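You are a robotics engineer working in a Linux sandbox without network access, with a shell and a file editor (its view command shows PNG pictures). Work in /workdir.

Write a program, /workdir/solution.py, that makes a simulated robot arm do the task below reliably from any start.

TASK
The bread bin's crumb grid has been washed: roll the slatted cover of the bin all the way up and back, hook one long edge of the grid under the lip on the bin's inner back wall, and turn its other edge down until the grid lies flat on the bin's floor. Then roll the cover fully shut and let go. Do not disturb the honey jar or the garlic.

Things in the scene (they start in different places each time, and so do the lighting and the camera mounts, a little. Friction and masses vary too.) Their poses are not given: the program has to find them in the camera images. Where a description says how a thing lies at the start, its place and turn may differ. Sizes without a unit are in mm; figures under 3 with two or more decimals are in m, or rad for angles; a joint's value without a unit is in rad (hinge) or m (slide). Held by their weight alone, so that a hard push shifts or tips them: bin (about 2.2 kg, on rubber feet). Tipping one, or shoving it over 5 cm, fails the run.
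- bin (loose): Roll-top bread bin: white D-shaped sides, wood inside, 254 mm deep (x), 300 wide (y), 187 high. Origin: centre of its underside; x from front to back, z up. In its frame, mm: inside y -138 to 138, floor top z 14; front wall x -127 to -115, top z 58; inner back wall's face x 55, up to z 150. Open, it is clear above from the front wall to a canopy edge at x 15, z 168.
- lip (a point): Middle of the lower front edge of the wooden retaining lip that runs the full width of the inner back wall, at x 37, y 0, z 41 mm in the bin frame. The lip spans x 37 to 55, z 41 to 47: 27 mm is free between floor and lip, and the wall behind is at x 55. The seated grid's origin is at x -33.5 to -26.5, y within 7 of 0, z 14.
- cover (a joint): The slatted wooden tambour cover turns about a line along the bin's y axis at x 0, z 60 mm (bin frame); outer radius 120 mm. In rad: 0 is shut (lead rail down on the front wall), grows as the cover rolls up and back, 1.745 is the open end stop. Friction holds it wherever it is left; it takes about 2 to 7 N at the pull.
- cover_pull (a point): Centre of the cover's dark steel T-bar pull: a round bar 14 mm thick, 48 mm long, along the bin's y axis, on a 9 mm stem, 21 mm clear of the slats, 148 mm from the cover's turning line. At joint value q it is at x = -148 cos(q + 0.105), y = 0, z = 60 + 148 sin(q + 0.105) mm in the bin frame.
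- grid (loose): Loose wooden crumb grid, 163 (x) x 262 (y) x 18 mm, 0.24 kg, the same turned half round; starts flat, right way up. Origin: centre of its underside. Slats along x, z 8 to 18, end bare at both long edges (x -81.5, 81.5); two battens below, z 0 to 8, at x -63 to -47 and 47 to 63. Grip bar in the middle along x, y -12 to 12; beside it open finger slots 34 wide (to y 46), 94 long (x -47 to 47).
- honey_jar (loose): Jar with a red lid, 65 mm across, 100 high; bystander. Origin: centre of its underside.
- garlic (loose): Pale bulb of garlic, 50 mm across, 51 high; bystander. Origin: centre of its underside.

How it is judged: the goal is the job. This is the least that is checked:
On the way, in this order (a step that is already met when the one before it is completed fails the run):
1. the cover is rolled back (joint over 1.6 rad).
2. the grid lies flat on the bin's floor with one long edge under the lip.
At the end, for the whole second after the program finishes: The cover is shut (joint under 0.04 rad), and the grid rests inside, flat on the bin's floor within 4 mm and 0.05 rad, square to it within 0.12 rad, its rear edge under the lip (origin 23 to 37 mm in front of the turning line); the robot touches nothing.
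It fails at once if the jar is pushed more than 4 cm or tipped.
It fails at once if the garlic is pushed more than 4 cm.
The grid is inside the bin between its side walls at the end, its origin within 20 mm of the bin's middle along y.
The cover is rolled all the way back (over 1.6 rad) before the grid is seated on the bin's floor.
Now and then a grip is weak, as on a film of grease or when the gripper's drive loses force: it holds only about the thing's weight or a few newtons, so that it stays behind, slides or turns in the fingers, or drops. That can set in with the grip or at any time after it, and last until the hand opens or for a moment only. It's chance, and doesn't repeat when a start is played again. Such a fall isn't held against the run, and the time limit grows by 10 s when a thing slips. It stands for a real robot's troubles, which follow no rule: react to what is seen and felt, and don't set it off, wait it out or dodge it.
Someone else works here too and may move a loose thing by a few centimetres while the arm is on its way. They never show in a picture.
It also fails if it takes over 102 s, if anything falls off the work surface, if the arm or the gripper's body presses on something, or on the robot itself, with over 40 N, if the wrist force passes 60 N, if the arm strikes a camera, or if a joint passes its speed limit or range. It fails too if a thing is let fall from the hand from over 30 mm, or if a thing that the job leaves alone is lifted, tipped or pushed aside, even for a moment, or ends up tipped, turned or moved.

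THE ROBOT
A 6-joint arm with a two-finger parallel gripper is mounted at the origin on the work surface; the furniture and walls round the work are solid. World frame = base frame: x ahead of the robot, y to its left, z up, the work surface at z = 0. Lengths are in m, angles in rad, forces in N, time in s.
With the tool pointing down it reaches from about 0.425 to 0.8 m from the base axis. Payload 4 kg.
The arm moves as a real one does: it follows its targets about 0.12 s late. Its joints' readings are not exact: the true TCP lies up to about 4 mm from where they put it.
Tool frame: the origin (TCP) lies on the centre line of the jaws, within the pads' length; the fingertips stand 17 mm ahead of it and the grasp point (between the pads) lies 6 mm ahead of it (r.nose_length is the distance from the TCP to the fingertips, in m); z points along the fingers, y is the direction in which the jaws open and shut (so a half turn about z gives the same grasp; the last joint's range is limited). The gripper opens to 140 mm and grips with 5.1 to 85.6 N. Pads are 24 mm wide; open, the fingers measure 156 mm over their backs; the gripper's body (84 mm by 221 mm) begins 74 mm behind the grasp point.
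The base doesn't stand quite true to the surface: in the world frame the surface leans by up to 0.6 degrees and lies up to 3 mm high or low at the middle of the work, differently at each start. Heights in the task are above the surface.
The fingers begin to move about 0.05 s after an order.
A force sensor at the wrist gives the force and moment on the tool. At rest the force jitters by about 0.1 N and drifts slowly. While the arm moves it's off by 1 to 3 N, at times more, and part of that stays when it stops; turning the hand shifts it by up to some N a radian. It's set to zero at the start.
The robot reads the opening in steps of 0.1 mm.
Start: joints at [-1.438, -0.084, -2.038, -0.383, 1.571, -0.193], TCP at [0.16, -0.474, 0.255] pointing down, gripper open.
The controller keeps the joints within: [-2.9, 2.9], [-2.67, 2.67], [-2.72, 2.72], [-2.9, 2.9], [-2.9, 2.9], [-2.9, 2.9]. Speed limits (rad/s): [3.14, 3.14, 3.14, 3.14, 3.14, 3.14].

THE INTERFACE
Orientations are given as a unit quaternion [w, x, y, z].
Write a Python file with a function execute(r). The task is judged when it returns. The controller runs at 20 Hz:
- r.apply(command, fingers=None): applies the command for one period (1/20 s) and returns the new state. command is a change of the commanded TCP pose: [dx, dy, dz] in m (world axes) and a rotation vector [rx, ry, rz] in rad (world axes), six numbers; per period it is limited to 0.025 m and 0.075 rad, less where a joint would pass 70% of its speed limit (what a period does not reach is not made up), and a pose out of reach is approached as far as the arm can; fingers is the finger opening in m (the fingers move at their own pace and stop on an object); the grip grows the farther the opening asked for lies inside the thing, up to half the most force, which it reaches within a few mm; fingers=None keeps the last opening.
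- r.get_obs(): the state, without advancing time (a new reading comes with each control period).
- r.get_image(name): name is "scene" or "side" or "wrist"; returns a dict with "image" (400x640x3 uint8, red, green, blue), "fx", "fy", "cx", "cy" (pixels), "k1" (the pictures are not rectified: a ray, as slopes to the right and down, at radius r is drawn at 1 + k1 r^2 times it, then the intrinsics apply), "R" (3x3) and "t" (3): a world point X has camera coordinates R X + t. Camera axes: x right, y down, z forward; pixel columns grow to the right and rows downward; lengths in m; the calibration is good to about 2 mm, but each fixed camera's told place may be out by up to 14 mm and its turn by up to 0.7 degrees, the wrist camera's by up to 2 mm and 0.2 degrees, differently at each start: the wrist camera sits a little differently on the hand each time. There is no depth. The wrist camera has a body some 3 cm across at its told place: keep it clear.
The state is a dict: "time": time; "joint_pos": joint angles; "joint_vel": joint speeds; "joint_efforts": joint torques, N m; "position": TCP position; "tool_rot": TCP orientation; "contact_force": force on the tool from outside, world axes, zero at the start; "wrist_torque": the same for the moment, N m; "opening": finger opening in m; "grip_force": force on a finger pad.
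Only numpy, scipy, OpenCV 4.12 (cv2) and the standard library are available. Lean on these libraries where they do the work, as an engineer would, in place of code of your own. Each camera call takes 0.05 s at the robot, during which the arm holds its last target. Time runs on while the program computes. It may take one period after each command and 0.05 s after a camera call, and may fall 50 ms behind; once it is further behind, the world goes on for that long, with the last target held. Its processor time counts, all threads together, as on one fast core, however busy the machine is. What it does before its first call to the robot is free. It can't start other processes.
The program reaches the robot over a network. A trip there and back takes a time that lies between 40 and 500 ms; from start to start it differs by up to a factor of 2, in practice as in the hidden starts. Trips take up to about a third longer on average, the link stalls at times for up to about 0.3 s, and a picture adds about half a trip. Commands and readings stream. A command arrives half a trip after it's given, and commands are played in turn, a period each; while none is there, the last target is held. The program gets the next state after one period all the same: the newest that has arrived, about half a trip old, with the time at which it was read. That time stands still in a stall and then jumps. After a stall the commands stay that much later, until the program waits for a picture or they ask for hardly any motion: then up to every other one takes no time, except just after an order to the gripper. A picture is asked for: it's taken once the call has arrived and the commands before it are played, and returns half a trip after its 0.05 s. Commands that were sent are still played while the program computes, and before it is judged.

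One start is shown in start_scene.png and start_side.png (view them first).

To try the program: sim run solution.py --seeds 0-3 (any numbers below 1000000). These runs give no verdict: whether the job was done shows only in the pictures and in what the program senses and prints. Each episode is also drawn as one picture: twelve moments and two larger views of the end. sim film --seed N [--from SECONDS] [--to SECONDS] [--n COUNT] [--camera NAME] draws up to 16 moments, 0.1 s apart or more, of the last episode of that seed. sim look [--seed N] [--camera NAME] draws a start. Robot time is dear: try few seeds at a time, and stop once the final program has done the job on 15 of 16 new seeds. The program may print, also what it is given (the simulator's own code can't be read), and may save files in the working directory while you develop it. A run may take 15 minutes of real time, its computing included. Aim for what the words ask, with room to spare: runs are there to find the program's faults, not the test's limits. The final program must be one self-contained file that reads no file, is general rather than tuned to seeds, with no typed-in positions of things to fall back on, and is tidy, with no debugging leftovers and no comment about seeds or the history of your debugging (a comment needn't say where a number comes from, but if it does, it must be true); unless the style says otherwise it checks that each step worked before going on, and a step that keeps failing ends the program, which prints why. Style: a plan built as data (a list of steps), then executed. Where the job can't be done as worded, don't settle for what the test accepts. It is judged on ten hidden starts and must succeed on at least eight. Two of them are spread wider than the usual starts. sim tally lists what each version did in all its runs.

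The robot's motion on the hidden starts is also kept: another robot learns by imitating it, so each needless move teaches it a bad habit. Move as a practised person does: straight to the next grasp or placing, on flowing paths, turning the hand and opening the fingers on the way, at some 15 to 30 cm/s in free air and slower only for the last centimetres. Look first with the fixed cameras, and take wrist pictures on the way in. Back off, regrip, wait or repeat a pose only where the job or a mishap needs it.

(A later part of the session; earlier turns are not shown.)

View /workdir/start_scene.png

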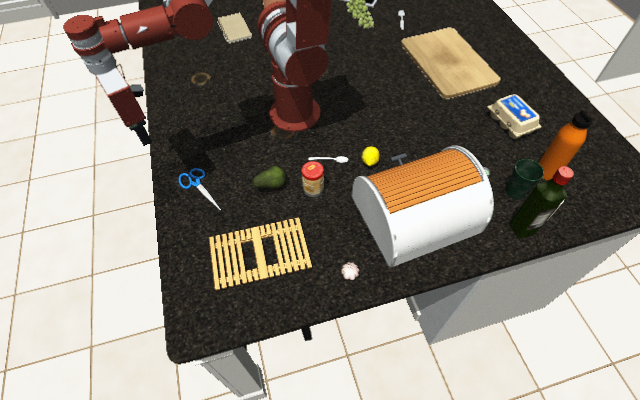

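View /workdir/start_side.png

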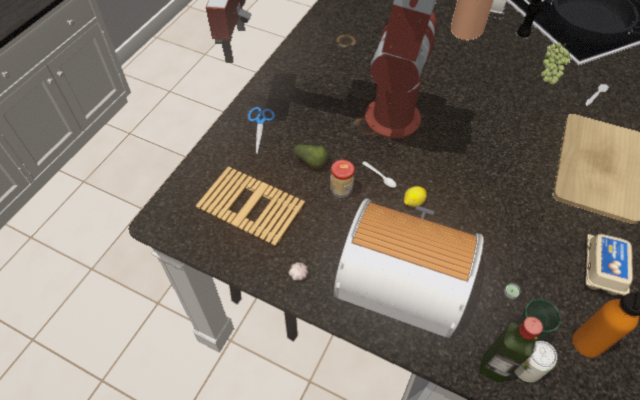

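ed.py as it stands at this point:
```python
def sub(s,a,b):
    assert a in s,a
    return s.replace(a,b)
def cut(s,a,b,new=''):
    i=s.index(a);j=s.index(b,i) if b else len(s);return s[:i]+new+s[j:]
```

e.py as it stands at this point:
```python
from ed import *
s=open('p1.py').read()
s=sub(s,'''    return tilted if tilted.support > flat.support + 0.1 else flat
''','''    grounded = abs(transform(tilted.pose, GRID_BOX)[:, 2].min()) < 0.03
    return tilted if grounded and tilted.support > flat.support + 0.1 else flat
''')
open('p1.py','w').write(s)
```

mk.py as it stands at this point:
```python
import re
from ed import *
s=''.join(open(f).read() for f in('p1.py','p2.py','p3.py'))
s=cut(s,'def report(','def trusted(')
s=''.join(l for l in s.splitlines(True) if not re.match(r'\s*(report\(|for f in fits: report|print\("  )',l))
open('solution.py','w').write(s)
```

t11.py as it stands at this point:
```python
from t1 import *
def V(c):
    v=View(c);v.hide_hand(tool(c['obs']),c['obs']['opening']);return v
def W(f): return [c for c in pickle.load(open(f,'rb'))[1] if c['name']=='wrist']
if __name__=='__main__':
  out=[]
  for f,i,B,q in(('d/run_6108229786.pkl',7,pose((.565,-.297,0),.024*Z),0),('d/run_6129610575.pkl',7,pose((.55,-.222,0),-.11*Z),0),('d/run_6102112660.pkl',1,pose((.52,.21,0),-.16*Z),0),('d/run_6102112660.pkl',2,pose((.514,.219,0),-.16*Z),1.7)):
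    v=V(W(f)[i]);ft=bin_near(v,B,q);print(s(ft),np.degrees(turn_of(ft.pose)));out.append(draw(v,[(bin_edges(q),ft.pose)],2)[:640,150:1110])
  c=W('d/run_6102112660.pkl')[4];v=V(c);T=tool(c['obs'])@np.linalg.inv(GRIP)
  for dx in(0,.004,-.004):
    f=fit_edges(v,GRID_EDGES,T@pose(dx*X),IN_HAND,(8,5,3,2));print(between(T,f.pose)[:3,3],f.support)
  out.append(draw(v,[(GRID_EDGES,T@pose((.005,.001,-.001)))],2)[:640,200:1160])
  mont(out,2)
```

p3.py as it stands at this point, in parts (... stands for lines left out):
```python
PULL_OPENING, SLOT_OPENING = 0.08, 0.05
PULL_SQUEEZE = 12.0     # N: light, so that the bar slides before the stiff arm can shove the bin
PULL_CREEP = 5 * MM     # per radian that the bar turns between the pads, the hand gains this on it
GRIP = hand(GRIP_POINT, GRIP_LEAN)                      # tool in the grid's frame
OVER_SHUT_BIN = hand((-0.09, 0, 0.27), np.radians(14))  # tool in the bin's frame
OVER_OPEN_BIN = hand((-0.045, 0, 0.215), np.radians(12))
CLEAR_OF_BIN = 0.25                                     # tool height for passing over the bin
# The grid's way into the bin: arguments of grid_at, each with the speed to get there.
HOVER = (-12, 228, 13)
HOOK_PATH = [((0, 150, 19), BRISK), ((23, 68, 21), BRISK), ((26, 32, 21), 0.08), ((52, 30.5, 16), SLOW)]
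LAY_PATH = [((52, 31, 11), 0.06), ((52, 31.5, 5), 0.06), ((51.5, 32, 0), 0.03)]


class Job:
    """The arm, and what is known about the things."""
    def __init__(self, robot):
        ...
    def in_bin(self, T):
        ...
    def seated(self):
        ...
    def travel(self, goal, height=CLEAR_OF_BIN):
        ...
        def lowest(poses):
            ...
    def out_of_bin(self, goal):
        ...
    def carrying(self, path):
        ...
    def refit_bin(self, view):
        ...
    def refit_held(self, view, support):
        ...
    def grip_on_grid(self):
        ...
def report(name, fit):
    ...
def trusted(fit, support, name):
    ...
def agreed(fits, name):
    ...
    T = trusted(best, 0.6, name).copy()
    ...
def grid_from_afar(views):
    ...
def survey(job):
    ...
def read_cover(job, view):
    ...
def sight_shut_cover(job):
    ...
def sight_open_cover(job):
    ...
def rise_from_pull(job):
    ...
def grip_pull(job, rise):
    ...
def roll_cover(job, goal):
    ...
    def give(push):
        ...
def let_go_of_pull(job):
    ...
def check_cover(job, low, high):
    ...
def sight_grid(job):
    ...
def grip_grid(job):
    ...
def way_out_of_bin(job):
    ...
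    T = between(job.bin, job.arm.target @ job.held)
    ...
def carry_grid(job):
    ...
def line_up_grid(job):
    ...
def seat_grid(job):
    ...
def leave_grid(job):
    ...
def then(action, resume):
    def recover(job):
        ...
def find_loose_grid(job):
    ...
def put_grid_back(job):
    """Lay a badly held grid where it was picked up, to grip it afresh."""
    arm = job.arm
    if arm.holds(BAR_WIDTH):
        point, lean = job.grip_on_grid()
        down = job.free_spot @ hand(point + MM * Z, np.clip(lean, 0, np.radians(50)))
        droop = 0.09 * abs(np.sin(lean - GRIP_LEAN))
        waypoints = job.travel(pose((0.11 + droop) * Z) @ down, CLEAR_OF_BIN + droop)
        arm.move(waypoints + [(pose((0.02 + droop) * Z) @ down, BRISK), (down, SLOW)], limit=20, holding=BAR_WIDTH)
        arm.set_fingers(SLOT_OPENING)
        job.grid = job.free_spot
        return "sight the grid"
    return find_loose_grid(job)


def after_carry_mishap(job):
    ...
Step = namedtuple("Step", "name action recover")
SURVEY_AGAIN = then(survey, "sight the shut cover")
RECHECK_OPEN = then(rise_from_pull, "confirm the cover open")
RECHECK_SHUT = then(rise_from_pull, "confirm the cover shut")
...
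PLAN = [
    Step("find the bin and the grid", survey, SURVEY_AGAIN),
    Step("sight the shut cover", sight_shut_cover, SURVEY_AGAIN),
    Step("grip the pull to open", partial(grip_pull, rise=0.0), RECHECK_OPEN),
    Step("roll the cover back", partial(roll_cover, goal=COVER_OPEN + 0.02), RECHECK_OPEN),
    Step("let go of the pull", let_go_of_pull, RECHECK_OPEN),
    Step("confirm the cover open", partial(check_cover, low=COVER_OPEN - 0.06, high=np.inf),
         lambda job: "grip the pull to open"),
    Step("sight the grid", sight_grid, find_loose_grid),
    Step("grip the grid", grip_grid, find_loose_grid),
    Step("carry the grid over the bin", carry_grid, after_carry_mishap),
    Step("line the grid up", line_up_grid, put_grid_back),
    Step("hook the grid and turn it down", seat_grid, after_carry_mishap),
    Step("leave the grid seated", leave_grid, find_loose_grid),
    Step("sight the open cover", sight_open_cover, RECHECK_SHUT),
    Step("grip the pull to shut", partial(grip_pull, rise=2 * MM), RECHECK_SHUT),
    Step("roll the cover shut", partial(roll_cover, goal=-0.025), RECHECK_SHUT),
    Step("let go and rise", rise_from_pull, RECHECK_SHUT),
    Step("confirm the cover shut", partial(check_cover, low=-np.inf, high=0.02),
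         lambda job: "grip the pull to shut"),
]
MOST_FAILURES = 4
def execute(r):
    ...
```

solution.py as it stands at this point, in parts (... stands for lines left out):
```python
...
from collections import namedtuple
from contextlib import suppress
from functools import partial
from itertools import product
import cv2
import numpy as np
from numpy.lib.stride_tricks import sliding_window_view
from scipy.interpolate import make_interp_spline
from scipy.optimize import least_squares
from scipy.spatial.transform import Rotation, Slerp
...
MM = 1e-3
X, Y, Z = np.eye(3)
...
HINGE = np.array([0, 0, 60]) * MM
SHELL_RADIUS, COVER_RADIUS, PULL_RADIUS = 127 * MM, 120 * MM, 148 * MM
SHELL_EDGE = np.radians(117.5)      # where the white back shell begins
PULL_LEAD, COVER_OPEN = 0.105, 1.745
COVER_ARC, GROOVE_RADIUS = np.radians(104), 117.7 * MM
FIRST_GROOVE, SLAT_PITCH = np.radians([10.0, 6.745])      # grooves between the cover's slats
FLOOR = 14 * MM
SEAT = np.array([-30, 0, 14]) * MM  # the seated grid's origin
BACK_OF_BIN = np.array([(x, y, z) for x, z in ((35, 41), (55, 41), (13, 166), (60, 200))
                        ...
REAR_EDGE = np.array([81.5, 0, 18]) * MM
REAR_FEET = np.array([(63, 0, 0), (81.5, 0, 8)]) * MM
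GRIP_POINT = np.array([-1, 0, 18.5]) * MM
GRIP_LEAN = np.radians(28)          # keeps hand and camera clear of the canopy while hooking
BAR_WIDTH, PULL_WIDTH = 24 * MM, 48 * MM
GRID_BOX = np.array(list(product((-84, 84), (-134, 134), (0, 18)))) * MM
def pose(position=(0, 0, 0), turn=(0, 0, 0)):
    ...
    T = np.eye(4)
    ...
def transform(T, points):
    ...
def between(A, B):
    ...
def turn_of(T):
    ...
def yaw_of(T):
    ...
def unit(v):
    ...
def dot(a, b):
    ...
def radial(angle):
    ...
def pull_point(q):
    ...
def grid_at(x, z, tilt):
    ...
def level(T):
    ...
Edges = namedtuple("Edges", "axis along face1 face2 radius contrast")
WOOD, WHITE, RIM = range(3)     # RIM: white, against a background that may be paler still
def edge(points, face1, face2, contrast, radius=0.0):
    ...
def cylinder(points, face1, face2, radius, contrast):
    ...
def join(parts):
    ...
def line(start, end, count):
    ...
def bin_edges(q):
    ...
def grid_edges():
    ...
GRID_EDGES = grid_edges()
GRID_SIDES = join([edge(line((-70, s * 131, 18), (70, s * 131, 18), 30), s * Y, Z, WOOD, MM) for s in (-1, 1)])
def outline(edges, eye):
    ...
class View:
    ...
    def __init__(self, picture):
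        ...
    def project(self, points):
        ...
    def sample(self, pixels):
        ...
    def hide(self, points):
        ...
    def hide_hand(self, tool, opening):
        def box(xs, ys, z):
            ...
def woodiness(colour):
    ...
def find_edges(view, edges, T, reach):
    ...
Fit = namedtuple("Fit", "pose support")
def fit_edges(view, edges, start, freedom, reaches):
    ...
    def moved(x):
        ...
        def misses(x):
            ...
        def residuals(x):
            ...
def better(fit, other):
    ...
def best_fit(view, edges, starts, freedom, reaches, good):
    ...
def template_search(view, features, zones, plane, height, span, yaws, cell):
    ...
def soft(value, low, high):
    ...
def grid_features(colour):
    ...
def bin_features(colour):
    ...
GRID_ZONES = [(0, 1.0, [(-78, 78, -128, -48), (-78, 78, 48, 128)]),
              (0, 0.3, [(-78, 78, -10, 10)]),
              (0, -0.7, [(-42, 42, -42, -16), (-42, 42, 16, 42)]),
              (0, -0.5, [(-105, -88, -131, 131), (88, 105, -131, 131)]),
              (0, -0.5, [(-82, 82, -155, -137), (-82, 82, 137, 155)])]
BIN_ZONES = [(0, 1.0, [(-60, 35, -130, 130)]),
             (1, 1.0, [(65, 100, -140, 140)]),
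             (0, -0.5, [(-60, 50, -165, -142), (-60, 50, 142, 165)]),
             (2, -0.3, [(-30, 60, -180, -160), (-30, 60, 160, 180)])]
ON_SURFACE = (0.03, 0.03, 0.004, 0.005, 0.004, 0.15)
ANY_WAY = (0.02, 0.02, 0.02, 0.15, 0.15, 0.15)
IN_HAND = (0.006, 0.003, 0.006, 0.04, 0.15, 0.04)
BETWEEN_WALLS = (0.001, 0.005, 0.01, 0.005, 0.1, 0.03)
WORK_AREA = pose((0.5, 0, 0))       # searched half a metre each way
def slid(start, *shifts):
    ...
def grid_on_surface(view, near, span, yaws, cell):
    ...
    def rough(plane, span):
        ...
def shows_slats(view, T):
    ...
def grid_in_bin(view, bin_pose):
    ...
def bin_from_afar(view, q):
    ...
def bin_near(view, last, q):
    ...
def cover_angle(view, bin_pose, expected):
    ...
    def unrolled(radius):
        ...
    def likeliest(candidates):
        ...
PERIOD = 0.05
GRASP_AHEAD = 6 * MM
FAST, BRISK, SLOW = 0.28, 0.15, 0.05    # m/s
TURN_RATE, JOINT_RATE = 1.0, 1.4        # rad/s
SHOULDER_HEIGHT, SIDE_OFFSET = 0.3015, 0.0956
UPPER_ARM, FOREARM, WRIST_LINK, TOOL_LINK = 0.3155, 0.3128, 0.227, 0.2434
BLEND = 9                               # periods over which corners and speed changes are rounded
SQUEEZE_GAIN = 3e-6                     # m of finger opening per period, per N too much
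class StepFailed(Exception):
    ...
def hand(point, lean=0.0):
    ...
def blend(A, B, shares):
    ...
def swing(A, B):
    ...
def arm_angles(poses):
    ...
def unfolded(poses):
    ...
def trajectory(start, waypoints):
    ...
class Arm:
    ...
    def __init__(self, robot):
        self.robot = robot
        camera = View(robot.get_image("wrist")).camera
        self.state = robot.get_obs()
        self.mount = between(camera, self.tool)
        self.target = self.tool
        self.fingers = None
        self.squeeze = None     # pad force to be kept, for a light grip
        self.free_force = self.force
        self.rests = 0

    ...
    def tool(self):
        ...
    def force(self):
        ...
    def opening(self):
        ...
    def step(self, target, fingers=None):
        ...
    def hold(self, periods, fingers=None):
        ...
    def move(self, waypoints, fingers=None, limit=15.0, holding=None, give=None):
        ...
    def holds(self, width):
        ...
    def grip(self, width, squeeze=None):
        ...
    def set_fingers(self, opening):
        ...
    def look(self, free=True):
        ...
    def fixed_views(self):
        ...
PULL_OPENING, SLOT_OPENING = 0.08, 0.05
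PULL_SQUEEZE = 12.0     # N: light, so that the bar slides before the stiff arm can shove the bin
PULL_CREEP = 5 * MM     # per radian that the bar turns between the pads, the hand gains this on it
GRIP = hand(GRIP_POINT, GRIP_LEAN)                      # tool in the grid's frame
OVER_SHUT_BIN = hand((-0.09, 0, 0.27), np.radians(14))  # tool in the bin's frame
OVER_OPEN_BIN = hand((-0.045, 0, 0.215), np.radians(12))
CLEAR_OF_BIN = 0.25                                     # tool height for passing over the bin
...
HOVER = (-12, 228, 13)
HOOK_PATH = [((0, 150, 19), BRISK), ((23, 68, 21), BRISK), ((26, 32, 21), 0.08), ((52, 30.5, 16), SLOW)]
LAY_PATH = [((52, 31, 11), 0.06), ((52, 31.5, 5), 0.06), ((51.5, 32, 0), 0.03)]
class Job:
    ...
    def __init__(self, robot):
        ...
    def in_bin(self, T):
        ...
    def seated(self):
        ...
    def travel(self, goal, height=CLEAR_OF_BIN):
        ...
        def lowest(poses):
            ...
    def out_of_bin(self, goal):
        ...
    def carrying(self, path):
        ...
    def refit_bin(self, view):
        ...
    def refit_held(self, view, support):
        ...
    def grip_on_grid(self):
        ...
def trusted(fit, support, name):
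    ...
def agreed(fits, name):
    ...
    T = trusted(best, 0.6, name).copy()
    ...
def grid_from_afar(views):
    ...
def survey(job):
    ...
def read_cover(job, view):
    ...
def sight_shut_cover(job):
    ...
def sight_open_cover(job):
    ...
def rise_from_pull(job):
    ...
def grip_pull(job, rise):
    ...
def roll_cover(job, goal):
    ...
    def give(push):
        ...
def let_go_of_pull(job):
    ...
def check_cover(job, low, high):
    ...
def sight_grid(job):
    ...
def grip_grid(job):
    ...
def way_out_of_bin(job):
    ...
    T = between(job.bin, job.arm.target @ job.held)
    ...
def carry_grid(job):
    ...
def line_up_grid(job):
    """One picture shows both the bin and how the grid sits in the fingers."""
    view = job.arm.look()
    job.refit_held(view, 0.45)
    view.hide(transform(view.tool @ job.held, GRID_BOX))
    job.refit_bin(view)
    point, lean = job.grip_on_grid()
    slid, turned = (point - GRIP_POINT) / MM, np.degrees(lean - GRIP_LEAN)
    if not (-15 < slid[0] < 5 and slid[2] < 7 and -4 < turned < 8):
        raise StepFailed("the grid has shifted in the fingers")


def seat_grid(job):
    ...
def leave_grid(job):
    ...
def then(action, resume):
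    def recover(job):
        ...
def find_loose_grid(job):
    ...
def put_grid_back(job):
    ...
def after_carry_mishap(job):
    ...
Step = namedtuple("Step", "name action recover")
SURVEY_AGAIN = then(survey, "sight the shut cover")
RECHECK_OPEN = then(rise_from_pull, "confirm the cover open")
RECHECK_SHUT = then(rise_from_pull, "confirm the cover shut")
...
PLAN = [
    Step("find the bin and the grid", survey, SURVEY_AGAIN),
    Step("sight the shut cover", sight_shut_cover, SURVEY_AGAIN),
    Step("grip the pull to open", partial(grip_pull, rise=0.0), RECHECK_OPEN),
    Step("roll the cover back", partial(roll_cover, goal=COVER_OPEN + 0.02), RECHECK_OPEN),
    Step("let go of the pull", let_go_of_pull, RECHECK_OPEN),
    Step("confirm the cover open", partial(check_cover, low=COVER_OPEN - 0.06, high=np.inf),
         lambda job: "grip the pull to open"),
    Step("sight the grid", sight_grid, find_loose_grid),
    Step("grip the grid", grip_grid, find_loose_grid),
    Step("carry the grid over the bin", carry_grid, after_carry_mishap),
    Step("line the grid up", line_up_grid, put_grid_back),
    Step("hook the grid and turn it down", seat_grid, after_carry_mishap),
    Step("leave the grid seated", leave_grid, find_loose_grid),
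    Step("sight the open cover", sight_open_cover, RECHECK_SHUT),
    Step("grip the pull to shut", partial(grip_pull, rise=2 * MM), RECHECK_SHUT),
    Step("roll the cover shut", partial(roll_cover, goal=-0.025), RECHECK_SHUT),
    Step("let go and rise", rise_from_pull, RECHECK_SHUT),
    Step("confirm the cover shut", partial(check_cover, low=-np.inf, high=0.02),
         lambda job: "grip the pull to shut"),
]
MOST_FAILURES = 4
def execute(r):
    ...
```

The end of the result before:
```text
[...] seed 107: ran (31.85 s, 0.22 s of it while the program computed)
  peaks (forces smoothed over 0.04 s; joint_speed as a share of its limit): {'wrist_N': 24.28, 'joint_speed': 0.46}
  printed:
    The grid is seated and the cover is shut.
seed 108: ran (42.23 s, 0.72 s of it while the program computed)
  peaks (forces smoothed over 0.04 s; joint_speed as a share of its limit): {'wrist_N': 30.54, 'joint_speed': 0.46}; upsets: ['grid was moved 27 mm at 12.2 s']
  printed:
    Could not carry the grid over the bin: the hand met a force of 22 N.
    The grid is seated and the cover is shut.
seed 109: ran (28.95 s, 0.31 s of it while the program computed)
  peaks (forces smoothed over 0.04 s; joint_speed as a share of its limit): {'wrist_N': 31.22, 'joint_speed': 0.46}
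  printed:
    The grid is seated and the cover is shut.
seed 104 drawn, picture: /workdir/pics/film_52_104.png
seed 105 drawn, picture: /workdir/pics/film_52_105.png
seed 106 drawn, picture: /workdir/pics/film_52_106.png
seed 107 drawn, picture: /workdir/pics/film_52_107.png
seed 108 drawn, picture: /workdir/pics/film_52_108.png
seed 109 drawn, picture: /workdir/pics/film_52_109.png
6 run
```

```bash
cd /workdir; sim film --seed 108 --from 11.5 --to 19 --n 16 --camera side; sim film --seed 108 --from 11.5 --to 19 --n 16 --camera wrist; sim tally | tail -1
```

```text
picture: /workdir/pics/part_3_108.png
picture: /workdir/pics/part_4_108.png
version 22, solution.py as it stands: 10 runs, on seeds 100-109; peak wrist force 31 N, highest fall 1 mm, largest shift of a thing to be left alone 0 mm
```

View /workdir/pics/part_3_108.png

View /workdir/pics/part_4_108.png

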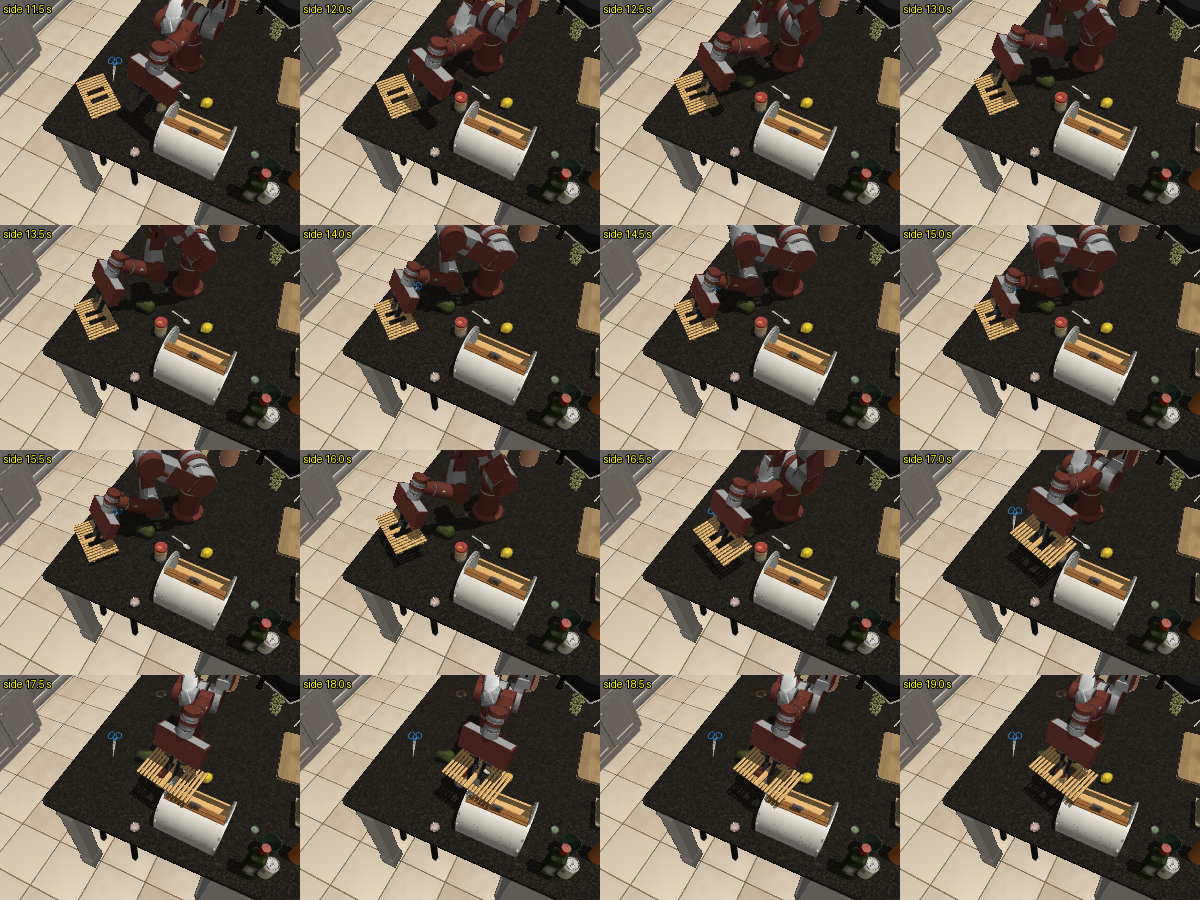

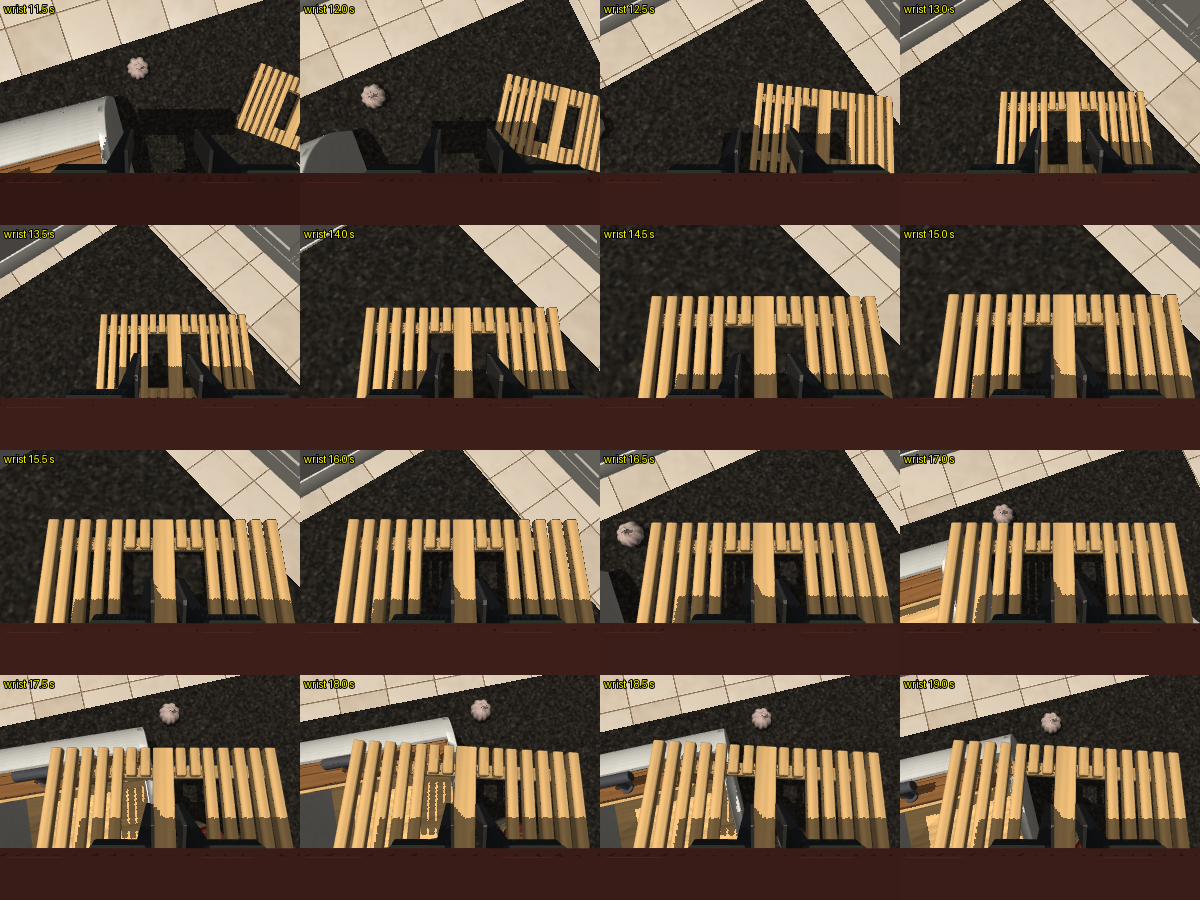

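```bash
cd /workdir; cat > e.py <<'E'
from ed import *
s=open('p3.py').read()
s=sub(s,'HOVER = (-12, 228, 13)','HOVER = (-12, 252, 13)      # well above the open cover\'s pull')
s=sub(s,'down, CLEAR_OF_BIN + droop)','down, CLEAR_OF_BIN + 0.03 + droop)')
open('p3.py','w').write(s)
E
python3 e.py; cat p1.py p2.py p3.py rec.py > dev.py; sim run dev.py --seeds 108,110,111 | grep -v 'rough\|the bin \[\|the grid \['
```

```text
seed 108: ran (32.31 s, 0.78 s of it while the program computed)
  peaks (forces smoothed over 0.04 s; joint_speed as a share of its limit): {'wrist_N': 31.07, 'joint_speed': 0.47}; upsets: ['grid was moved 27 mm at 12.2 s']
  printed:
      > find the bin and the grid 0.2
      > sight the shut cover 0.2
        bin [508.5 223.8   2.4] [ 0.1 -0.7 -3.4] 0.94
        cover 0.25
      > grip the pull to open 4.9
      > roll the cover back 6.9
      > let go of the pull 9.3
        bin [507.7 224.2   1.6] [ 0.1 -0.3 -3.4] 0.98
        cover 1.737
      > confirm the cover open 10.1
      > sight the grid 10.1
        grid [ 439.1 -359.1   -1.4] [  0.3  -0.1 -38.5] 0.95
      > grip the grid 13.2
      > carry the grid over the bin 15.0
      > line the grid up 18.2
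        held [-0.5  1.  -0.3] [ 0.3 -0.2  0. ] 0.77
        bin [508.4 223.7   2. ] [ 0.  -0.6 -3.6] 0.94
      > hook the grid and turn it down 18.5
      > leave the grid seated 21.8
        seat [-30.    1.3  13.7] [0.  0.3 0. ] 1.0
      > sight the open cover 22.5
        bin [508.3 224.    2.2] [ 0.1 -0.6 -3.5] 0.89
        cover 1.751
      > grip the pull to shut 24.6
      > roll the cover shut 26.4
      > let go and rise 28.9
        bin [508.3 223.8   2.4] [ 0.1 -0.7 -3.4] 0.98
        cover 0.002
      > confirm the cover shut 30.9
    The grid is seated and the cover is shut.
    saved d/run_7422496877.pkl
seed 110: ran (29.35 s, 0.4 s of it while the program computed)
  peaks (forces smoothed over 0.04 s; joint_speed as a share of its limit): {'wrist_N': 27.86, 'joint_speed': 0.44}
  printed:
      > find the bin and the grid 0.1
      > sight the shut cover 0.1
        bin [ 553.5 -253.9    0.7] [ 0.  -0.6  0.1] 0.98
        cover 0.18
      > grip the pull to open 2.8
      > roll the cover back 4.8
      > let go of the pull 7.3
        bin [ 5.525e+02 -2.526e+02 -1.000e-01] [ 0.  -0.4 -0.1] 0.96
        cover 1.737
      > confirm the cover open 8.0
      > sight the grid 8.0
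        grid [536.4 215.6   1.7] [-0.  -0.  28.8] 1.0
      > grip the grid 10.7
      > carry the grid over the bin 12.5
      > line the grid up 15.3
        held [-0.7  1.5 -0.9] [-0.1 -0.5 -0.1] 0.8
        bin [ 5.530e+02 -2.531e+02 -1.000e-01] [ 0.  -0.7 -0.1] 0.9
      > hook the grid and turn it down 15.6
      > leave the grid seated 18.8
        seat [-30.   -1.5  14.2] [-0.   0.2  0. ] 1.0
      > sight the open cover 19.6
        bin [ 5.527e+02 -2.528e+02  3.000e-01] [-0.  -0.7 -0.2] 0.82
        cover 1.752
      > grip the pull to shut 21.6
      > roll the cover shut 23.2
      > let go and rise 25.8
        bin [ 552.1 -252.6    0.6] [ 0.  -0.6 -0.1] 0.94
        cover 0.0
      > confirm the cover shut 28.0
    The grid is seated and the cover is shut.
    saved d/run_7422042675.pkl
seed 111: ran (32.0 s, 0.56 s of it while the program computed)
  peaks (forces smoothed over 0.04 s; joint_speed as a share of its limit): {'wrist_N': 24.8, 'joint_speed': 0.45}
  printed:
      > find the bin and the grid 0.2
      > sight the shut cover 0.2
        bin [586.1 274.7   0.8] [-0.1 -0.3  4.1] 0.98
        cover 0.075
      > grip the pull to open 4.8
      > roll the cover back 6.9
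      > let go of the pull 9.5
        bin [588.2 275.5  -0.6] [-0.1 -0.1  4. ] 0.98
        cover 1.735
      > confirm the cover open 10.4
      > sight the grid 10.4
        grid [ 543.  -178.4    2.8] [ -0.1   0.  -80.3] 0.98
      > grip the grid 13.2
      > carry the grid over the bin 14.9
      > line the grid up 17.6
        held [-0.8 -0.1 -1.1] [-0.  -0.3  0. ] 0.65
        bin [ 5.892e+02  2.756e+02 -1.000e-01] [-0.  -0.4  4.2] 0.89
      > hook the grid and turn it down 18.0
      > leave the grid seated 21.3
        seat [-30.   -0.5  14.3] [-0.   0.4 -0.1] 1.0
      > sight the open cover 22.2
        bin [5.880e+02 2.756e+02 4.000e-01] [-0.1 -0.2  4.1] 0.93
        cover 1.746
      > grip the pull to shut 24.2
      > roll the cover shut 25.9
      > let go and rise 28.5
        bin [588.3 275.6   0.9] [-0.1 -0.3  4.1] 0.96
        cover -0.002
      > confirm the cover shut 30.6
    The grid is seated and the cover is shut.
    saved d/run_7424088824.pkl
seed 108 drawn, picture: /workdir/pics/film_55_108.png
seed 110 drawn, picture: /workdir/pics/film_55_110.png
seed 111 drawn, picture: /workdir/pics/film_55_111.png
3 run
```

```bash
cd /workdir; cat > e.py <<'E'
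from ed import *
s=open('p3.py').read()
s=sub(s,'slid, turned = (point','shift, turned = (point')
s=sub(s,'-15 < slid[0] < 5 and slid[2] < 7','-15 < shift[0] < 5 and shift[2] < 7')
open('p3.py','w').write(s)
s=open('p2.py').read()
s=sub(s,'        self.rests = 0\n','        self.rests = 0          # readings at rest that the commanded pose is averaged over\n')
open('p2.py','w').write(s)
E
python3 e.py; python3 mk.py; sim run solution.py --seeds 200-207 | grep -v drawn
```

```text
seed 200: ran (31.52 s, 0.63 s of it while the program computed)
  peaks (forces smoothed over 0.04 s; joint_speed as a share of its limit): {'wrist_N': 26.47, 'joint_speed': 0.45}
  printed:
    The grid is seated and the cover is shut.
seed 201: ran (32.53 s, 0.56 s of it while the program computed)
  peaks (forces smoothed over 0.04 s; joint_speed as a share of its limit): {'wrist_N': 27.17, 'joint_speed': 0.45}
  printed:
    The grid is seated and the cover is shut.
seed 202: ran (30.9 s, 0.17 s of it while the program computed)
  peaks (forces smoothed over 0.04 s; joint_speed as a share of its limit): {'wrist_N': 28.02, 'joint_speed': 0.45}
  printed:
    The grid is seated and the cover is shut.
seed 203: ran (31.33 s, 0.18 s of it while the program computed)
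  peaks (forces smoothed over 0.04 s; joint_speed as a share of its limit): {'wrist_N': 31.19, 'joint_speed': 0.45}; upsets: ['grid was moved 23 mm at 12.0 s']
  printed:
    The grid is seated and the cover is shut.
seed 204: ran (32.36 s, 0.84 s of it while the program computed)
  peaks (forces smoothed over 0.04 s; joint_speed as a share of its limit): {'wrist_N': 29.92, 'joint_speed': 0.45}
  printed:
    The grid is seated and the cover is shut.
seed 205: ran (31.97 s, 0.36 s of it while the program computed)
  peaks (forces smoothed over 0.04 s; joint_speed as a share of its limit): {'wrist_N': 30.54, 'joint_speed': 0.45}; upsets: ['grid was moved 21 mm at 11.6 s']
  printed:
    The grid is seated and the cover is shut.
seed 206: ran (32.58 s, 0.29 s of it while the program computed)
  peaks (forces smoothed over 0.04 s; joint_speed as a share of its limit): {'wrist_N': 30.4, 'joint_speed': 0.46}; upsets: ['grid was moved 22 mm at 12.4 s']
  printed:
    The grid is seated and the cover is shut.
seed 207: ran (37.99 s, 0.57 s of it while the program computed)
  peaks (forces smoothed over 0.04 s; joint_speed as a share of its limit): {'wrist_N': 33.74, 'joint_speed': 0.47}; upsets: ['grid was moved 16 mm at 2.3 s']
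  printed:
    Could not hook the grid and turn it down: the hand met a force of 25 N.
    The grid is seated and the cover is shut.
8 run
```

```bash
cd /workdir; sim film --seed 207 --from 14.5 --to 22 --n 16 --camera wrist; sim tally | tail -1
```

```text
picture: /workdir/pics/part_5_207.png
version 24, solution.py as it stands: 8 runs, on seeds 200-207; peak wrist force 34 N, highest fall 0 mm, largest shift of a thing to be left alone 0 mm
```

View /workdir/pics/part_5_207.png

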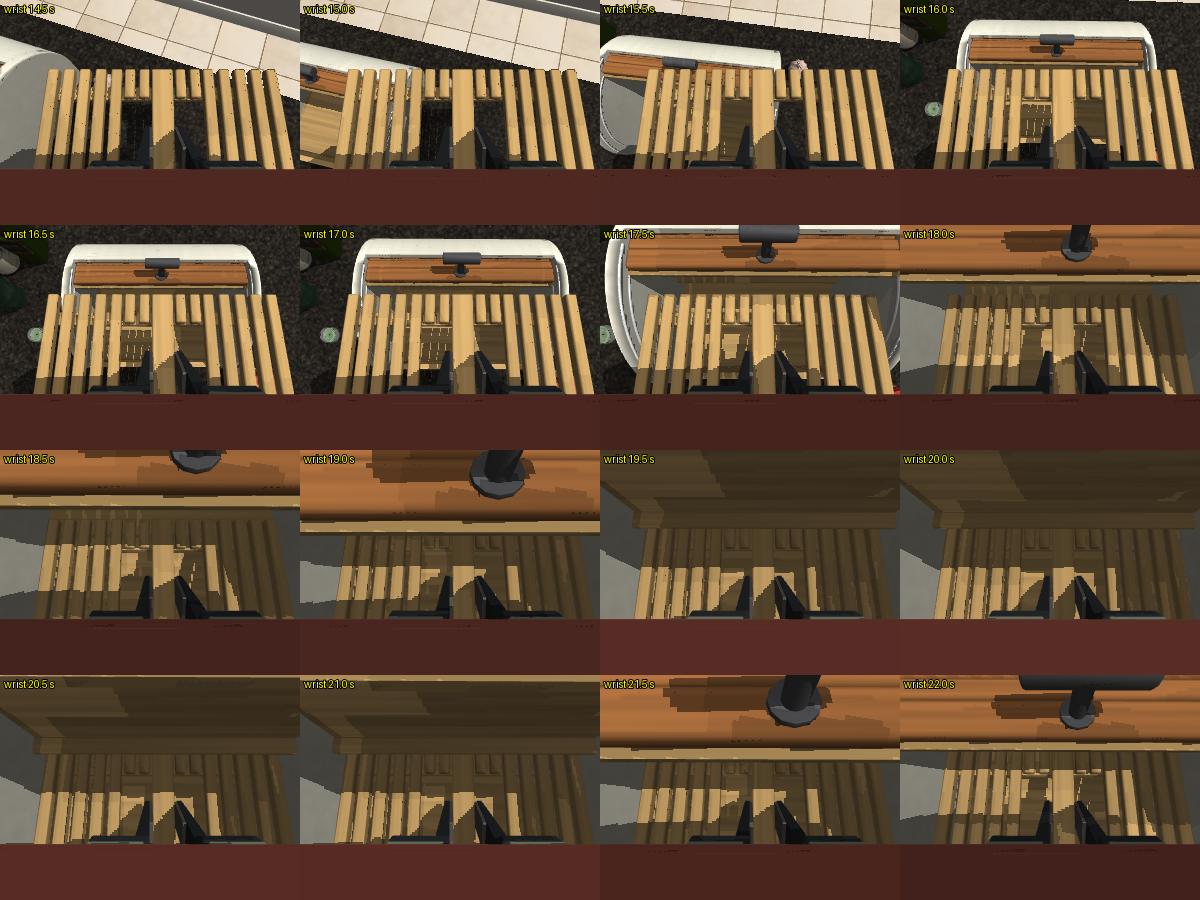

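```bash
cd /workdir; cat p1.py p2.py p3.py rec.py > dev.py; sim run dev.py --seeds 207 | grep -v 'rough\|the bin \[\|the grid \['
```

```text
seed 207: ran (42.92 s, 0.75 s of it while the program computed)
  peaks (forces smoothed over 0.04 s; joint_speed as a share of its limit): {'wrist_N': 33.04, 'joint_speed': 0.48}; upsets: ['grid was moved 16 mm at 2.3 s']
  printed:
      > find the bin and the grid 0.1
      > sight the shut cover 0.1
        bin [503.1 206.    3. ] [ 0.1 -0.2  1.8] 0.94
        cover 0.409
      > grip the pull to open 4.2
      > roll the cover back 6.1
      > let go of the pull 8.3
        bin [503.7 207.9   0.8] [-0.1  0.2  1.5] 0.97
        cover 1.739
      > confirm the cover open 9.0
      > sight the grid 9.0
        grid [ 558.6 -204.     2.2] [ 0.1  0.1 22. ] 0.94
      > grip the grid 11.7
      > carry the grid over the bin 13.4
    Could not carry the grid over the bin: it slipped out of the fingers.
      > sight the grid 15.2
        grid [ 556.4 -201.1    2.2] [ 0.1  0.1 21.9] 0.92
      > grip the grid 16.4
      > carry the grid over the bin 18.1
      > line the grid up 20.8
        held [-0.3  2.2  0.1] [0.2 0.6 0. ] 0.78
        bin [504.6 207.4   2. ] [-0.  -0.3  1.4] 0.94
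      > hook the grid and turn it down 21.1
    Could not hook the grid and turn it down: the hand met a force of 24 N.
        held [-13.    0.5  -0.6] [-0.2 -0.5 -0.2] 0.4
      > carry the grid over the bin 25.2
      > line the grid up 28.0
        held [15.  -0.3  0.4] [0.1 0.4 0. ] 0.77
        bin [505.  207.6   1.8] [ 0.  -0.3  1.5] 0.94
      > hook the grid and turn it down 28.4
      > leave the grid seated 31.9
        seat [-30.    0.9  15.1] [ 0.   0.9 -0.1] 1.0
      > sight the open cover 32.8
        bin [504.1 207.6   2.5] [-0.  -0.   1.5] 0.86
        cover 1.757
      > grip the pull to shut 35.1
      > roll the cover shut 36.9
      > let go and rise 39.5
        bin [504.3 207.5   3. ] [ 0.1 -0.2  1.5] 0.95
        cover 0.008
      > confirm the cover shut 41.5
    The grid is seated and the cover is shut.
    saved d/run_7573237352.pkl
seed 207 drawn, picture: /workdir/pics/film_64_207.png
1 run
```

```bash
cd /workdir; cat p1.py p2.py p3.py > sol.py; cat > t15.py <<'E'
from t11 import *
import sys
log,p=pickle.load(open(sys.argv[1],'rb'))
for a,b in eval(sys.argv[2]):
  last=None
  for o in log:
    if a<o['time']<b and o['time']!=last:
        last=o['time'];T=tool(o);print('%.2f'%o['time'],(T[:3,3]*1e3).round(1),'lean %.1f'%np.degrees(np.arcsin(np.hypot(*T[:2,2]))),np.round(o['contact_force'],1),np.round(o['wrist_torque'],2),'%.1f %.0f'%(o['opening']*1e3,o['grip_force']))
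  print()
E
python3 t15.py d/run_7573237352.pkl '[(12.7,14.2),(17.4,18.5),(23.0,24.9),(30.6,31.9)]'
```

```text
12.75 [ 554.6 -205.1   37. ] lean 27.9 [-1.   0.1 -0. ] [-0.22  0.6   0.01] 50.0 0
12.80 [ 554.8 -205.3   35. ] lean 27.9 [-1.   0.1 -0.2] [-0.22  0.6   0.01] 50.0 0
12.86 [ 554.8 -205.4   32.5] lean 27.9 [-1.5  0.4 -0.8] [-0.19  0.6   0.01] 50.0 0
12.90 [ 554.8 -205.4   30.7] lean 27.9 [-1.4  0.7 -0.6] [-0.19  0.61  0.02] 50.0 0
12.95 [ 554.7 -205.3   28.7] lean 27.9 [-1.3  0.4 -0.8] [-0.22  0.61  0.02] 50.0 0
13.00 [ 554.6 -205.3   27.2] lean 27.9 [-1.1  0.2 -0.6] [-0.22  0.61 -0.01] 50.0 0
13.05 [ 554.6 -205.2   26.1] lean 27.9 [-0.8  0.1 -0.2] [-0.21  0.61  0.  ] 50.0 0
13.10 [ 554.6 -205.3   25.5] lean 27.9 [-0.6  0.1 -0.9] [-0.19  0.6   0.  ] 50.0 0
13.15 [ 554.7 -205.3   25.4] lean 27.9 [-0.7 -0.1 -0.7] [-0.21  0.59  0.02] 50.0 0
13.20 [ 554.7 -205.3   25.4] lean 27.9 [-1.  -0.1 -0.5] [-0.23  0.59  0.02] 45.1 0
13.25 [ 554.8 -205.4   25.4] lean 27.9 [-0.7 -0.1 -0.4] [-0.21  0.6   0.  ] 36.2 0
13.30 [ 554.8 -205.6   25.4] lean 27.9 [-1.3 -1.2 -0.1] [-0.44  0.68 -0.1 ] 25.9 0
13.35 [ 554.7 -205.5   25.5] lean 27.9 [-2.  -0.1  1.2] [-0.2   0.64  0.02] 23.6 43
13.40 [ 554.8 -205.5   25.5] lean 27.9 [-1.3 -0.2  0. ] [-0.28  0.62 -0.04] 23.6 43
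13.45 [ 554.8 -205.5   25.5] lean 27.9 [-1.5  0.   0.3] [-0.17  0.65  0.06] 23.6 43
13.51 [ 554.8 -205.5   25.5] lean 27.9 [-1.9  0.2  0.7] [-0.18  0.65  0.05] 23.6 43
13.55 [ 554.8 -205.5   25.4] lean 27.9 [-0.8 -0.1  0.3] [-0.21  0.51  0.01] 23.8 13
13.61 [ 554.8 -205.5   25.4] lean 27.9 [-0.7 -0.3 -0.2] [-0.27  0.55 -0.03] 24.0 10
13.65 [ 554.7 -205.5   25.5] lean 27.9 [ 0.2 -0.5 -1. ] [-0.29  0.5  -0.04] 24.0 10
13.71 [ 554.1 -205.2   26.2] lean 27.8 [-0.3 -0.7 -2.2] [-0.32  0.64 -0.03] 24.0 9
13.75 [ 553.7 -204.9   28.4] lean 27.7 [-0.   0.  -2.9] [-0.32  0.68 -0.04] 23.8 9
13.80 [ 553.5 -204.7   33.6] lean 27.7 [-0.8 -0.5 -2.3] [-0.3   0.66 -0.03] 23.7 9
13.86 [ 553.6 -204.7   43.1] lean 27.7 [-0.4  0.2 -1.7] [-0.19  0.62  0.  ] 17.7 0
13.91 [ 553.8 -204.8   53.9] lean 27.7 [-0.9 -0.1 -1.5] [-0.21  0.62  0.01] 14.0 0
13.96 [ 554.1 -205.    66.5] lean 27.8 [-0.7 -0.3 -1.2] [-0.23  0.62 -0.  ] 12.7 0
14.00 [ 554.4 -205.3   78. ] lean 27.8 [-1.1  0.1 -1.3] [-0.21  0.68  0.02] 12.3 0
14.05 [ 556.5 -206.1   91.3] lean 28.1 [-0.2  0.2  4.1] [-0.16  0.36 -0.  ] 12.1 0
14.10 [ 557.2 -206.5   97.3] lean 28.3 [-0.3  0.1  3.1] [-0.17  0.37 -0.01] 12.0 0
14.15 [ 556.  -206.1   96.8] lean 28.1 [-1.1  0.3  0.1] [-0.25  0.58 -0.01] 12.0 0

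17.43 [ 552.1 -202.1   39.8] lean 27.9 [-1.2  0.1 -1.1] [-0.2   0.61  0.03] 50.0 0
17.49 [ 552.4 -202.3   37.1] lean 27.9 [-1.1  0.8 -0.3] [-0.21  0.62  0.  ] 50.0 0
17.53 [ 552.6 -202.4   35.3] lean 27.9 [-1.   0.5  0.1] [-0.19  0.59 -0.  ] 50.0 0
17.58 [ 552.7 -202.5   33.2] lean 27.9 [-1.1  0.5 -0.3] [-0.21  0.58  0.03] 50.0 0
17.63 [ 552.6 -202.5   31. ] lean 27.9 [-0.9 -0.3 -0.3] [-0.21  0.62  0.02] 50.0 0
17.69 [ 552.5 -202.4   28.7] lean 27.9 [-1.  -0.3 -0.4] [-0.21  0.61  0.01] 50.0 0
17.74 [ 552.5 -202.3   27.2] lean 27.9 [-1.   0.  -0.7] [-0.2   0.61  0.01] 50.0 0
17.77 [ 552.5 -202.3   26.5] lean 27.9 [-0.9  0.3 -0.9] [-0.19  0.6   0.  ] 50.0 0
17.83 [ 552.5 -202.3   25.8] lean 27.9 [-0.9  0.5 -0.5] [-0.21  0.63  0.05] 50.0 0
17.88 [ 552.5 -202.3   25.6] lean 27.9 [-0.9  0.5 -0.4] [-0.19  0.61  0.01] 50.0 0
17.93 [ 552.6 -202.4   25.6] lean 27.9 [-1.1  0.3 -0.3] [-0.19  0.6   0.03] 45.1 0
17.98 [ 552.7 -202.4   25.6] lean 27.9 [-1.1  0.3  0. ] [-0.2   0.61  0.01] 36.2 0
18.04 [ 552.6 -202.7   25.7] lean 27.9 [-1.8 -1.7 -0.4] [-0.37  0.67 -0.06] 24.1 0
18.08 [ 552.6 -202.6   25.7] lean 27.9 [-2.   0.   1.6] [-0.19  0.66  0.04] 23.6 43
18.13 [ 552.7 -202.5   25.7] lean 27.9 [-1.3 -0.2  0.5] [-0.25  0.64 -0.03] 23.6 43
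18.19 [ 552.7 -202.5   25.7] lean 27.9 [-1.9  0.1  1.3] [-0.16  0.67  0.03] 23.6 43
18.23 [ 552.7 -202.5   25.7] lean 27.9 [-1.7  0.1  1.1] [-0.16  0.67  0.04] 23.6 43
18.28 [ 552.7 -202.6   25.7] lean 27.9 [-1.7  0.2  1.2] [-0.13  0.64  0.06] 23.6 43
18.33 [ 552.7 -202.6   25.7] lean 27.9 [-1.9  0.1  1.3] [-0.17  0.67  0.04] 23.6 43
18.38 [ 552.6 -202.5   25.7] lean 27.9 [ 0.2 -0.  -1.5] [-0.31  0.51 -0.04] 23.6 43
18.44 [ 551.7 -202.1   26.1] lean 27.8 [-0.9  0.6 -4.3] [-0.37  0.82 -0.  ] 23.6 43
18.48 [ 551.  -201.7   27.7] lean 27.7 [-1.4  0.4 -5.2] [-0.37  1.02 -0.  ] 23.6 43

23.01 [450.1 204.3  92.2] lean 7.7 [-0.6 -0.1 -3.5] [ 0.04  0.25 -0.01] 23.6 43
23.07 [450.7 204.3  87.5] lean 7.7 [-1.   0.  -2.8] [0.04 0.28 0.01] 23.6 43
23.11 [451.1 204.4  84.2] lean 7.7 [-1.2  0.3 -3.2] [0.03 0.29 0.01] 23.6 43
23.16 [451.6 204.4  80.4] lean 7.7 [-0.6 -0.6 -3.5] [0.02 0.29 0.01] 23.6 43
23.21 [452.1 204.5  76.7] lean 7.8 [-0.9  0.1 -3. ] [ 0.03  0.29 -0.02] 23.6 43
23.26 [452.9 204.6  73.4] lean 7.9 [-0.8  0.  -3.1] [0.01 0.28 0.01] 23.6 43
23.31 [453.9 204.7  70.5] lean 8.1 [-0.7  0.3 -3.9] [0.04 0.3  0.01] 23.6 43
23.37 [455.7 204.8  68. ] lean 8.4 [-0.7 -0.3 -3.3] [ 0.03  0.31 -0.  ] 23.6 43
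23.42 [457.6 204.8  66.4] lean 8.8 [-0.6  0.3 -3.4] [0.02 0.31 0.  ] 23.6 43
23.47 [459.8 204.9  65.2] lean 9.2 [-1.   0.4 -3.1] [0.03 0.32 0.01] 23.6 43
23.51 [461.7 205.   64.4] lean 9.6 [ 0.2  0.9 -3.1] [0.01 0.33 0.02] 23.6 43
23.56 [464.1 205.   63.5] lean 10.1 [-0.9  1.1 -3. ] [0.04 0.33 0.  ] 23.6 43
23.61 [466.4 205.1  62.7] lean 10.7 [-0.5  0.5 -3.2] [ 0.03  0.37 -0.  ] 23.6 43
23.67 [469.2 205.2  61.8] lean 11.3 [-0.8  0.  -3. ] [0.01 0.38 0.01] 23.6 43
23.72 [471.5 205.2  61. ] lean 12.0 [-0.4 -0.  -3.1] [0.04 0.39 0.01] 23.6 43
23.76 [473.2 205.   60.4] lean 12.7 [ 0.1  0.3 -2.8] [0.02 0.38 0.02] 23.6 43
23.82 [475.2 205.   59.3] lean 13.8 [-0.2  0.1 -3.2] [0.   0.45 0.  ] 23.6 43
23.86 [476.  205.2  58.3] lean 14.8 [-5.  -0.1  0. ] [-0.18  1.67 -0.03] 23.6 43
23.92 [475.4 205.5  55.4] lean 16.1 [-5.8 -0.4 -2.1] [-0.07  1.68 -0.01] 23.6 43
23.97 [474.8 205.5  53.2] lean 17.4 [-7.8 -0.7 -0.9] [-0.14  2.01 -0.05] 23.6 43
24.01 [474.3 205.5  51.2] lean 18.5 [-7.1 -0.2 -1.4] [-0.09  1.94 -0.05] 23.6 43
24.06 [473.8 205.6  49.1] lean 20.0 [-8.8 -0.5  1.1] [-0.07  2.04 -0.06] 23.6 43
24.12 [473.2 205.6  46.9] lean 21.7 [-8.7 -0.4  1.9] [-0.03  1.79 -0.05] 23.6 43
24.17 [472.9 205.6  45.2] lean 23.0 [-9.5  0.1  3.2] [-0.04  1.78 -0.07] 23.6 43
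24.22 [472.5 205.7  43.5] lean 24.3 [-10.   -0.4   3.9] [-0.02  1.68 -0.08] 23.6 43
24.25 [472.4 205.7  42.5] lean 25.1 [-9.9 -0.6  4.3] [-0.01  1.61 -0.05] 23.6 43
24.31 [472.1 205.7  41. ] lean 26.4 [-9.5  0.1  4.8] [ 0.02  1.35 -0.06] 23.6 43
24.36 [472.  205.7  40.6] lean 27.3 [-16.9  -1.5  14. ] [-0.31  2.21 -0.22] 23.6 43
24.42 [471.8 205.7  40.5] lean 28.2 [-20.9  -2.8  20.2] [-0.51  2.6  -0.31] 23.6 43
24.46 [471.8 205.7  40.5] lean 28.7 [-22.4  -3.2  22.7] [-0.6   2.79 -0.36] 23.6 43
24.52 [471.7 205.7  40.4] lean 29.1 [-23.4  -4.   24.1] [-0.68  2.92 -0.41] 23.6 43
24.56 [471.7 205.7  40.4] lean 29.1 [-23.3  -4.   23.9] [-0.68  2.93 -0.43] 23.6 43
24.61 [471.8 205.7  40.4] lean 29.1 [-21.1  -3.4  21.5] [-0.59  2.7  -0.36] 23.6 43
24.66 [472.  205.8  40.5] lean 28.9 [-18.3  -2.7  18.5] [-0.51  2.35 -0.34] 23.6 43
24.71 [472.1 205.8  40.5] lean 28.4 [-15.2  -2.5  15.8] [-0.44  2.01 -0.32] 23.6 43
24.76 [472.2 205.8  40.6] lean 27.7 [-11.   -2.    9.9] [-0.25  1.47 -0.22] 23.6 43
24.81 [472.4 205.8  40.7] lean 26.7 [-5.4 -0.5  2.2] [ 0.02  0.8  -0.07] 23.6 43
24.86 [472.6 205.9  41.7] lean 25.7 [-8.4 -0.9  2.2] [-0.07  1.61 -0.1 ] 23.6 43

30.61 [449.4 204.4  87.4] lean 7.5 [-0.8 -0.3 -2.6] [0.03 0.25 0.01] 23.6 43
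30.65 [449.8 204.4  84.2] lean 7.5 [-0.1  0.1 -3.1] [ 0.04  0.25 -0.  ] 23.6 43
30.70 [450.3 204.5  80.4] lean 7.6 [-0.8  0.4 -2.7] [0.03 0.28 0.  ] 23.6 43
30.75 [450.9 204.6  76.8] lean 7.6 [-0.6  0.2 -3. ] [ 0.01  0.27 -0.  ] 23.6 43
30.80 [451.7 204.7  73.6] lean 7.8 [-0.   0.6 -3.3] [0.02 0.3  0.01] 23.6 43
30.85 [452.9 204.8  70.9] lean 8.0 [-0.6  0.1 -3.8] [0.02 0.3  0.01] 23.6 43
30.90 [454.5 204.8  68.8] lean 8.3 [-0.9  0.  -3.5] [ 0.02  0.32 -0.01] 23.6 43
30.95 [456.4 204.9  67.3] lean 8.7 [-1.2  0.3 -3. ] [ 0.01  0.32 -0.  ] 23.6 43
31.00 [458.6 205.   66.1] lean 9.1 [-1.4  0.4 -3.1] [0.02 0.35 0.  ] 23.6 43
31.06 [461.3 205.1  65. ] lean 9.7 [-0.6  0.4 -2.6] [0.02 0.35 0.02] 23.6 43
31.10 [463.2 205.1  64.2] lean 10.1 [-0.8  0.7 -2.8] [ 0.04  0.36 -0.  ] 23.6 43
31.15 [465.6 205.2  63.4] lean 10.6 [-0.7  0.9 -3.1] [0.04 0.37 0.01] 23.6 43
31.21 [468.3 205.3  62.5] lean 11.3 [-0.6  0.2 -2.5] [0.03 0.38 0.  ] 23.6 43
31.26 [470.5 205.2  61.7] lean 12.0 [-0.7 -0.3 -2. ] [0.02 0.41 0.02] 23.6 43
31.30 [472.1 205.   61. ] lean 12.7 [-0.6  0.1 -2.8] [-0.01  0.39 -0.01] 23.6 43
31.35 [473.8 205.1  60.1] lean 13.7 [ 0.1 -0.1 -3.6] [ 0.03  0.42 -0.01] 23.6 43
31.40 [475.  205.2  59. ] lean 14.9 [ 0.1  0.1 -2.5] [0.01 0.42 0.01] 23.6 43
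31.45 [475.2 205.3  57.3] lean 16.2 [ 0.2  0.  -2.6] [ 0.02  0.48 -0.01] 23.6 43
31.50 [474.9 205.3  55.1] lean 17.5 [-0.6 -0.1 -3.2] [ 0.01  0.6  -0.01] 23.6 43
31.56 [474.3 205.3  52.3] lean 19.1 [-0.8  0.2 -3. ] [ 0.01  0.67 -0.01] 23.6 43
31.61 [473.6 205.2  49.9] lean 20.5 [-0.1 -0.5 -2.7] [0.01 0.67 0.03] 23.6 43
31.65 [472.8 205.1  47.8] lean 21.5 [-1.   0.3 -2.8] [-0.02  0.73  0.04] 23.6 43
31.69 [472.4 205.1  46.2] lean 22.7 [-1.7  0.2 -1.3] [-0.05  0.62 -0.  ] 23.6 43
31.72 [472.3 205.1  45.4] lean 23.3 [-1.5  0.3 -0.7] [-0.02  0.58 -0.01] 23.6 43
31.86 [471.5 205.1  41.3] lean 26.5 [-2.2  0.4  3.1] [-0.01  0.24  0.03] 23.6 43
31.89 [471.3 205.1  40.7] lean 26.9 [-3.2 -0.   6.1] [-0.01  0.1  -0.01] 23.6 43
```

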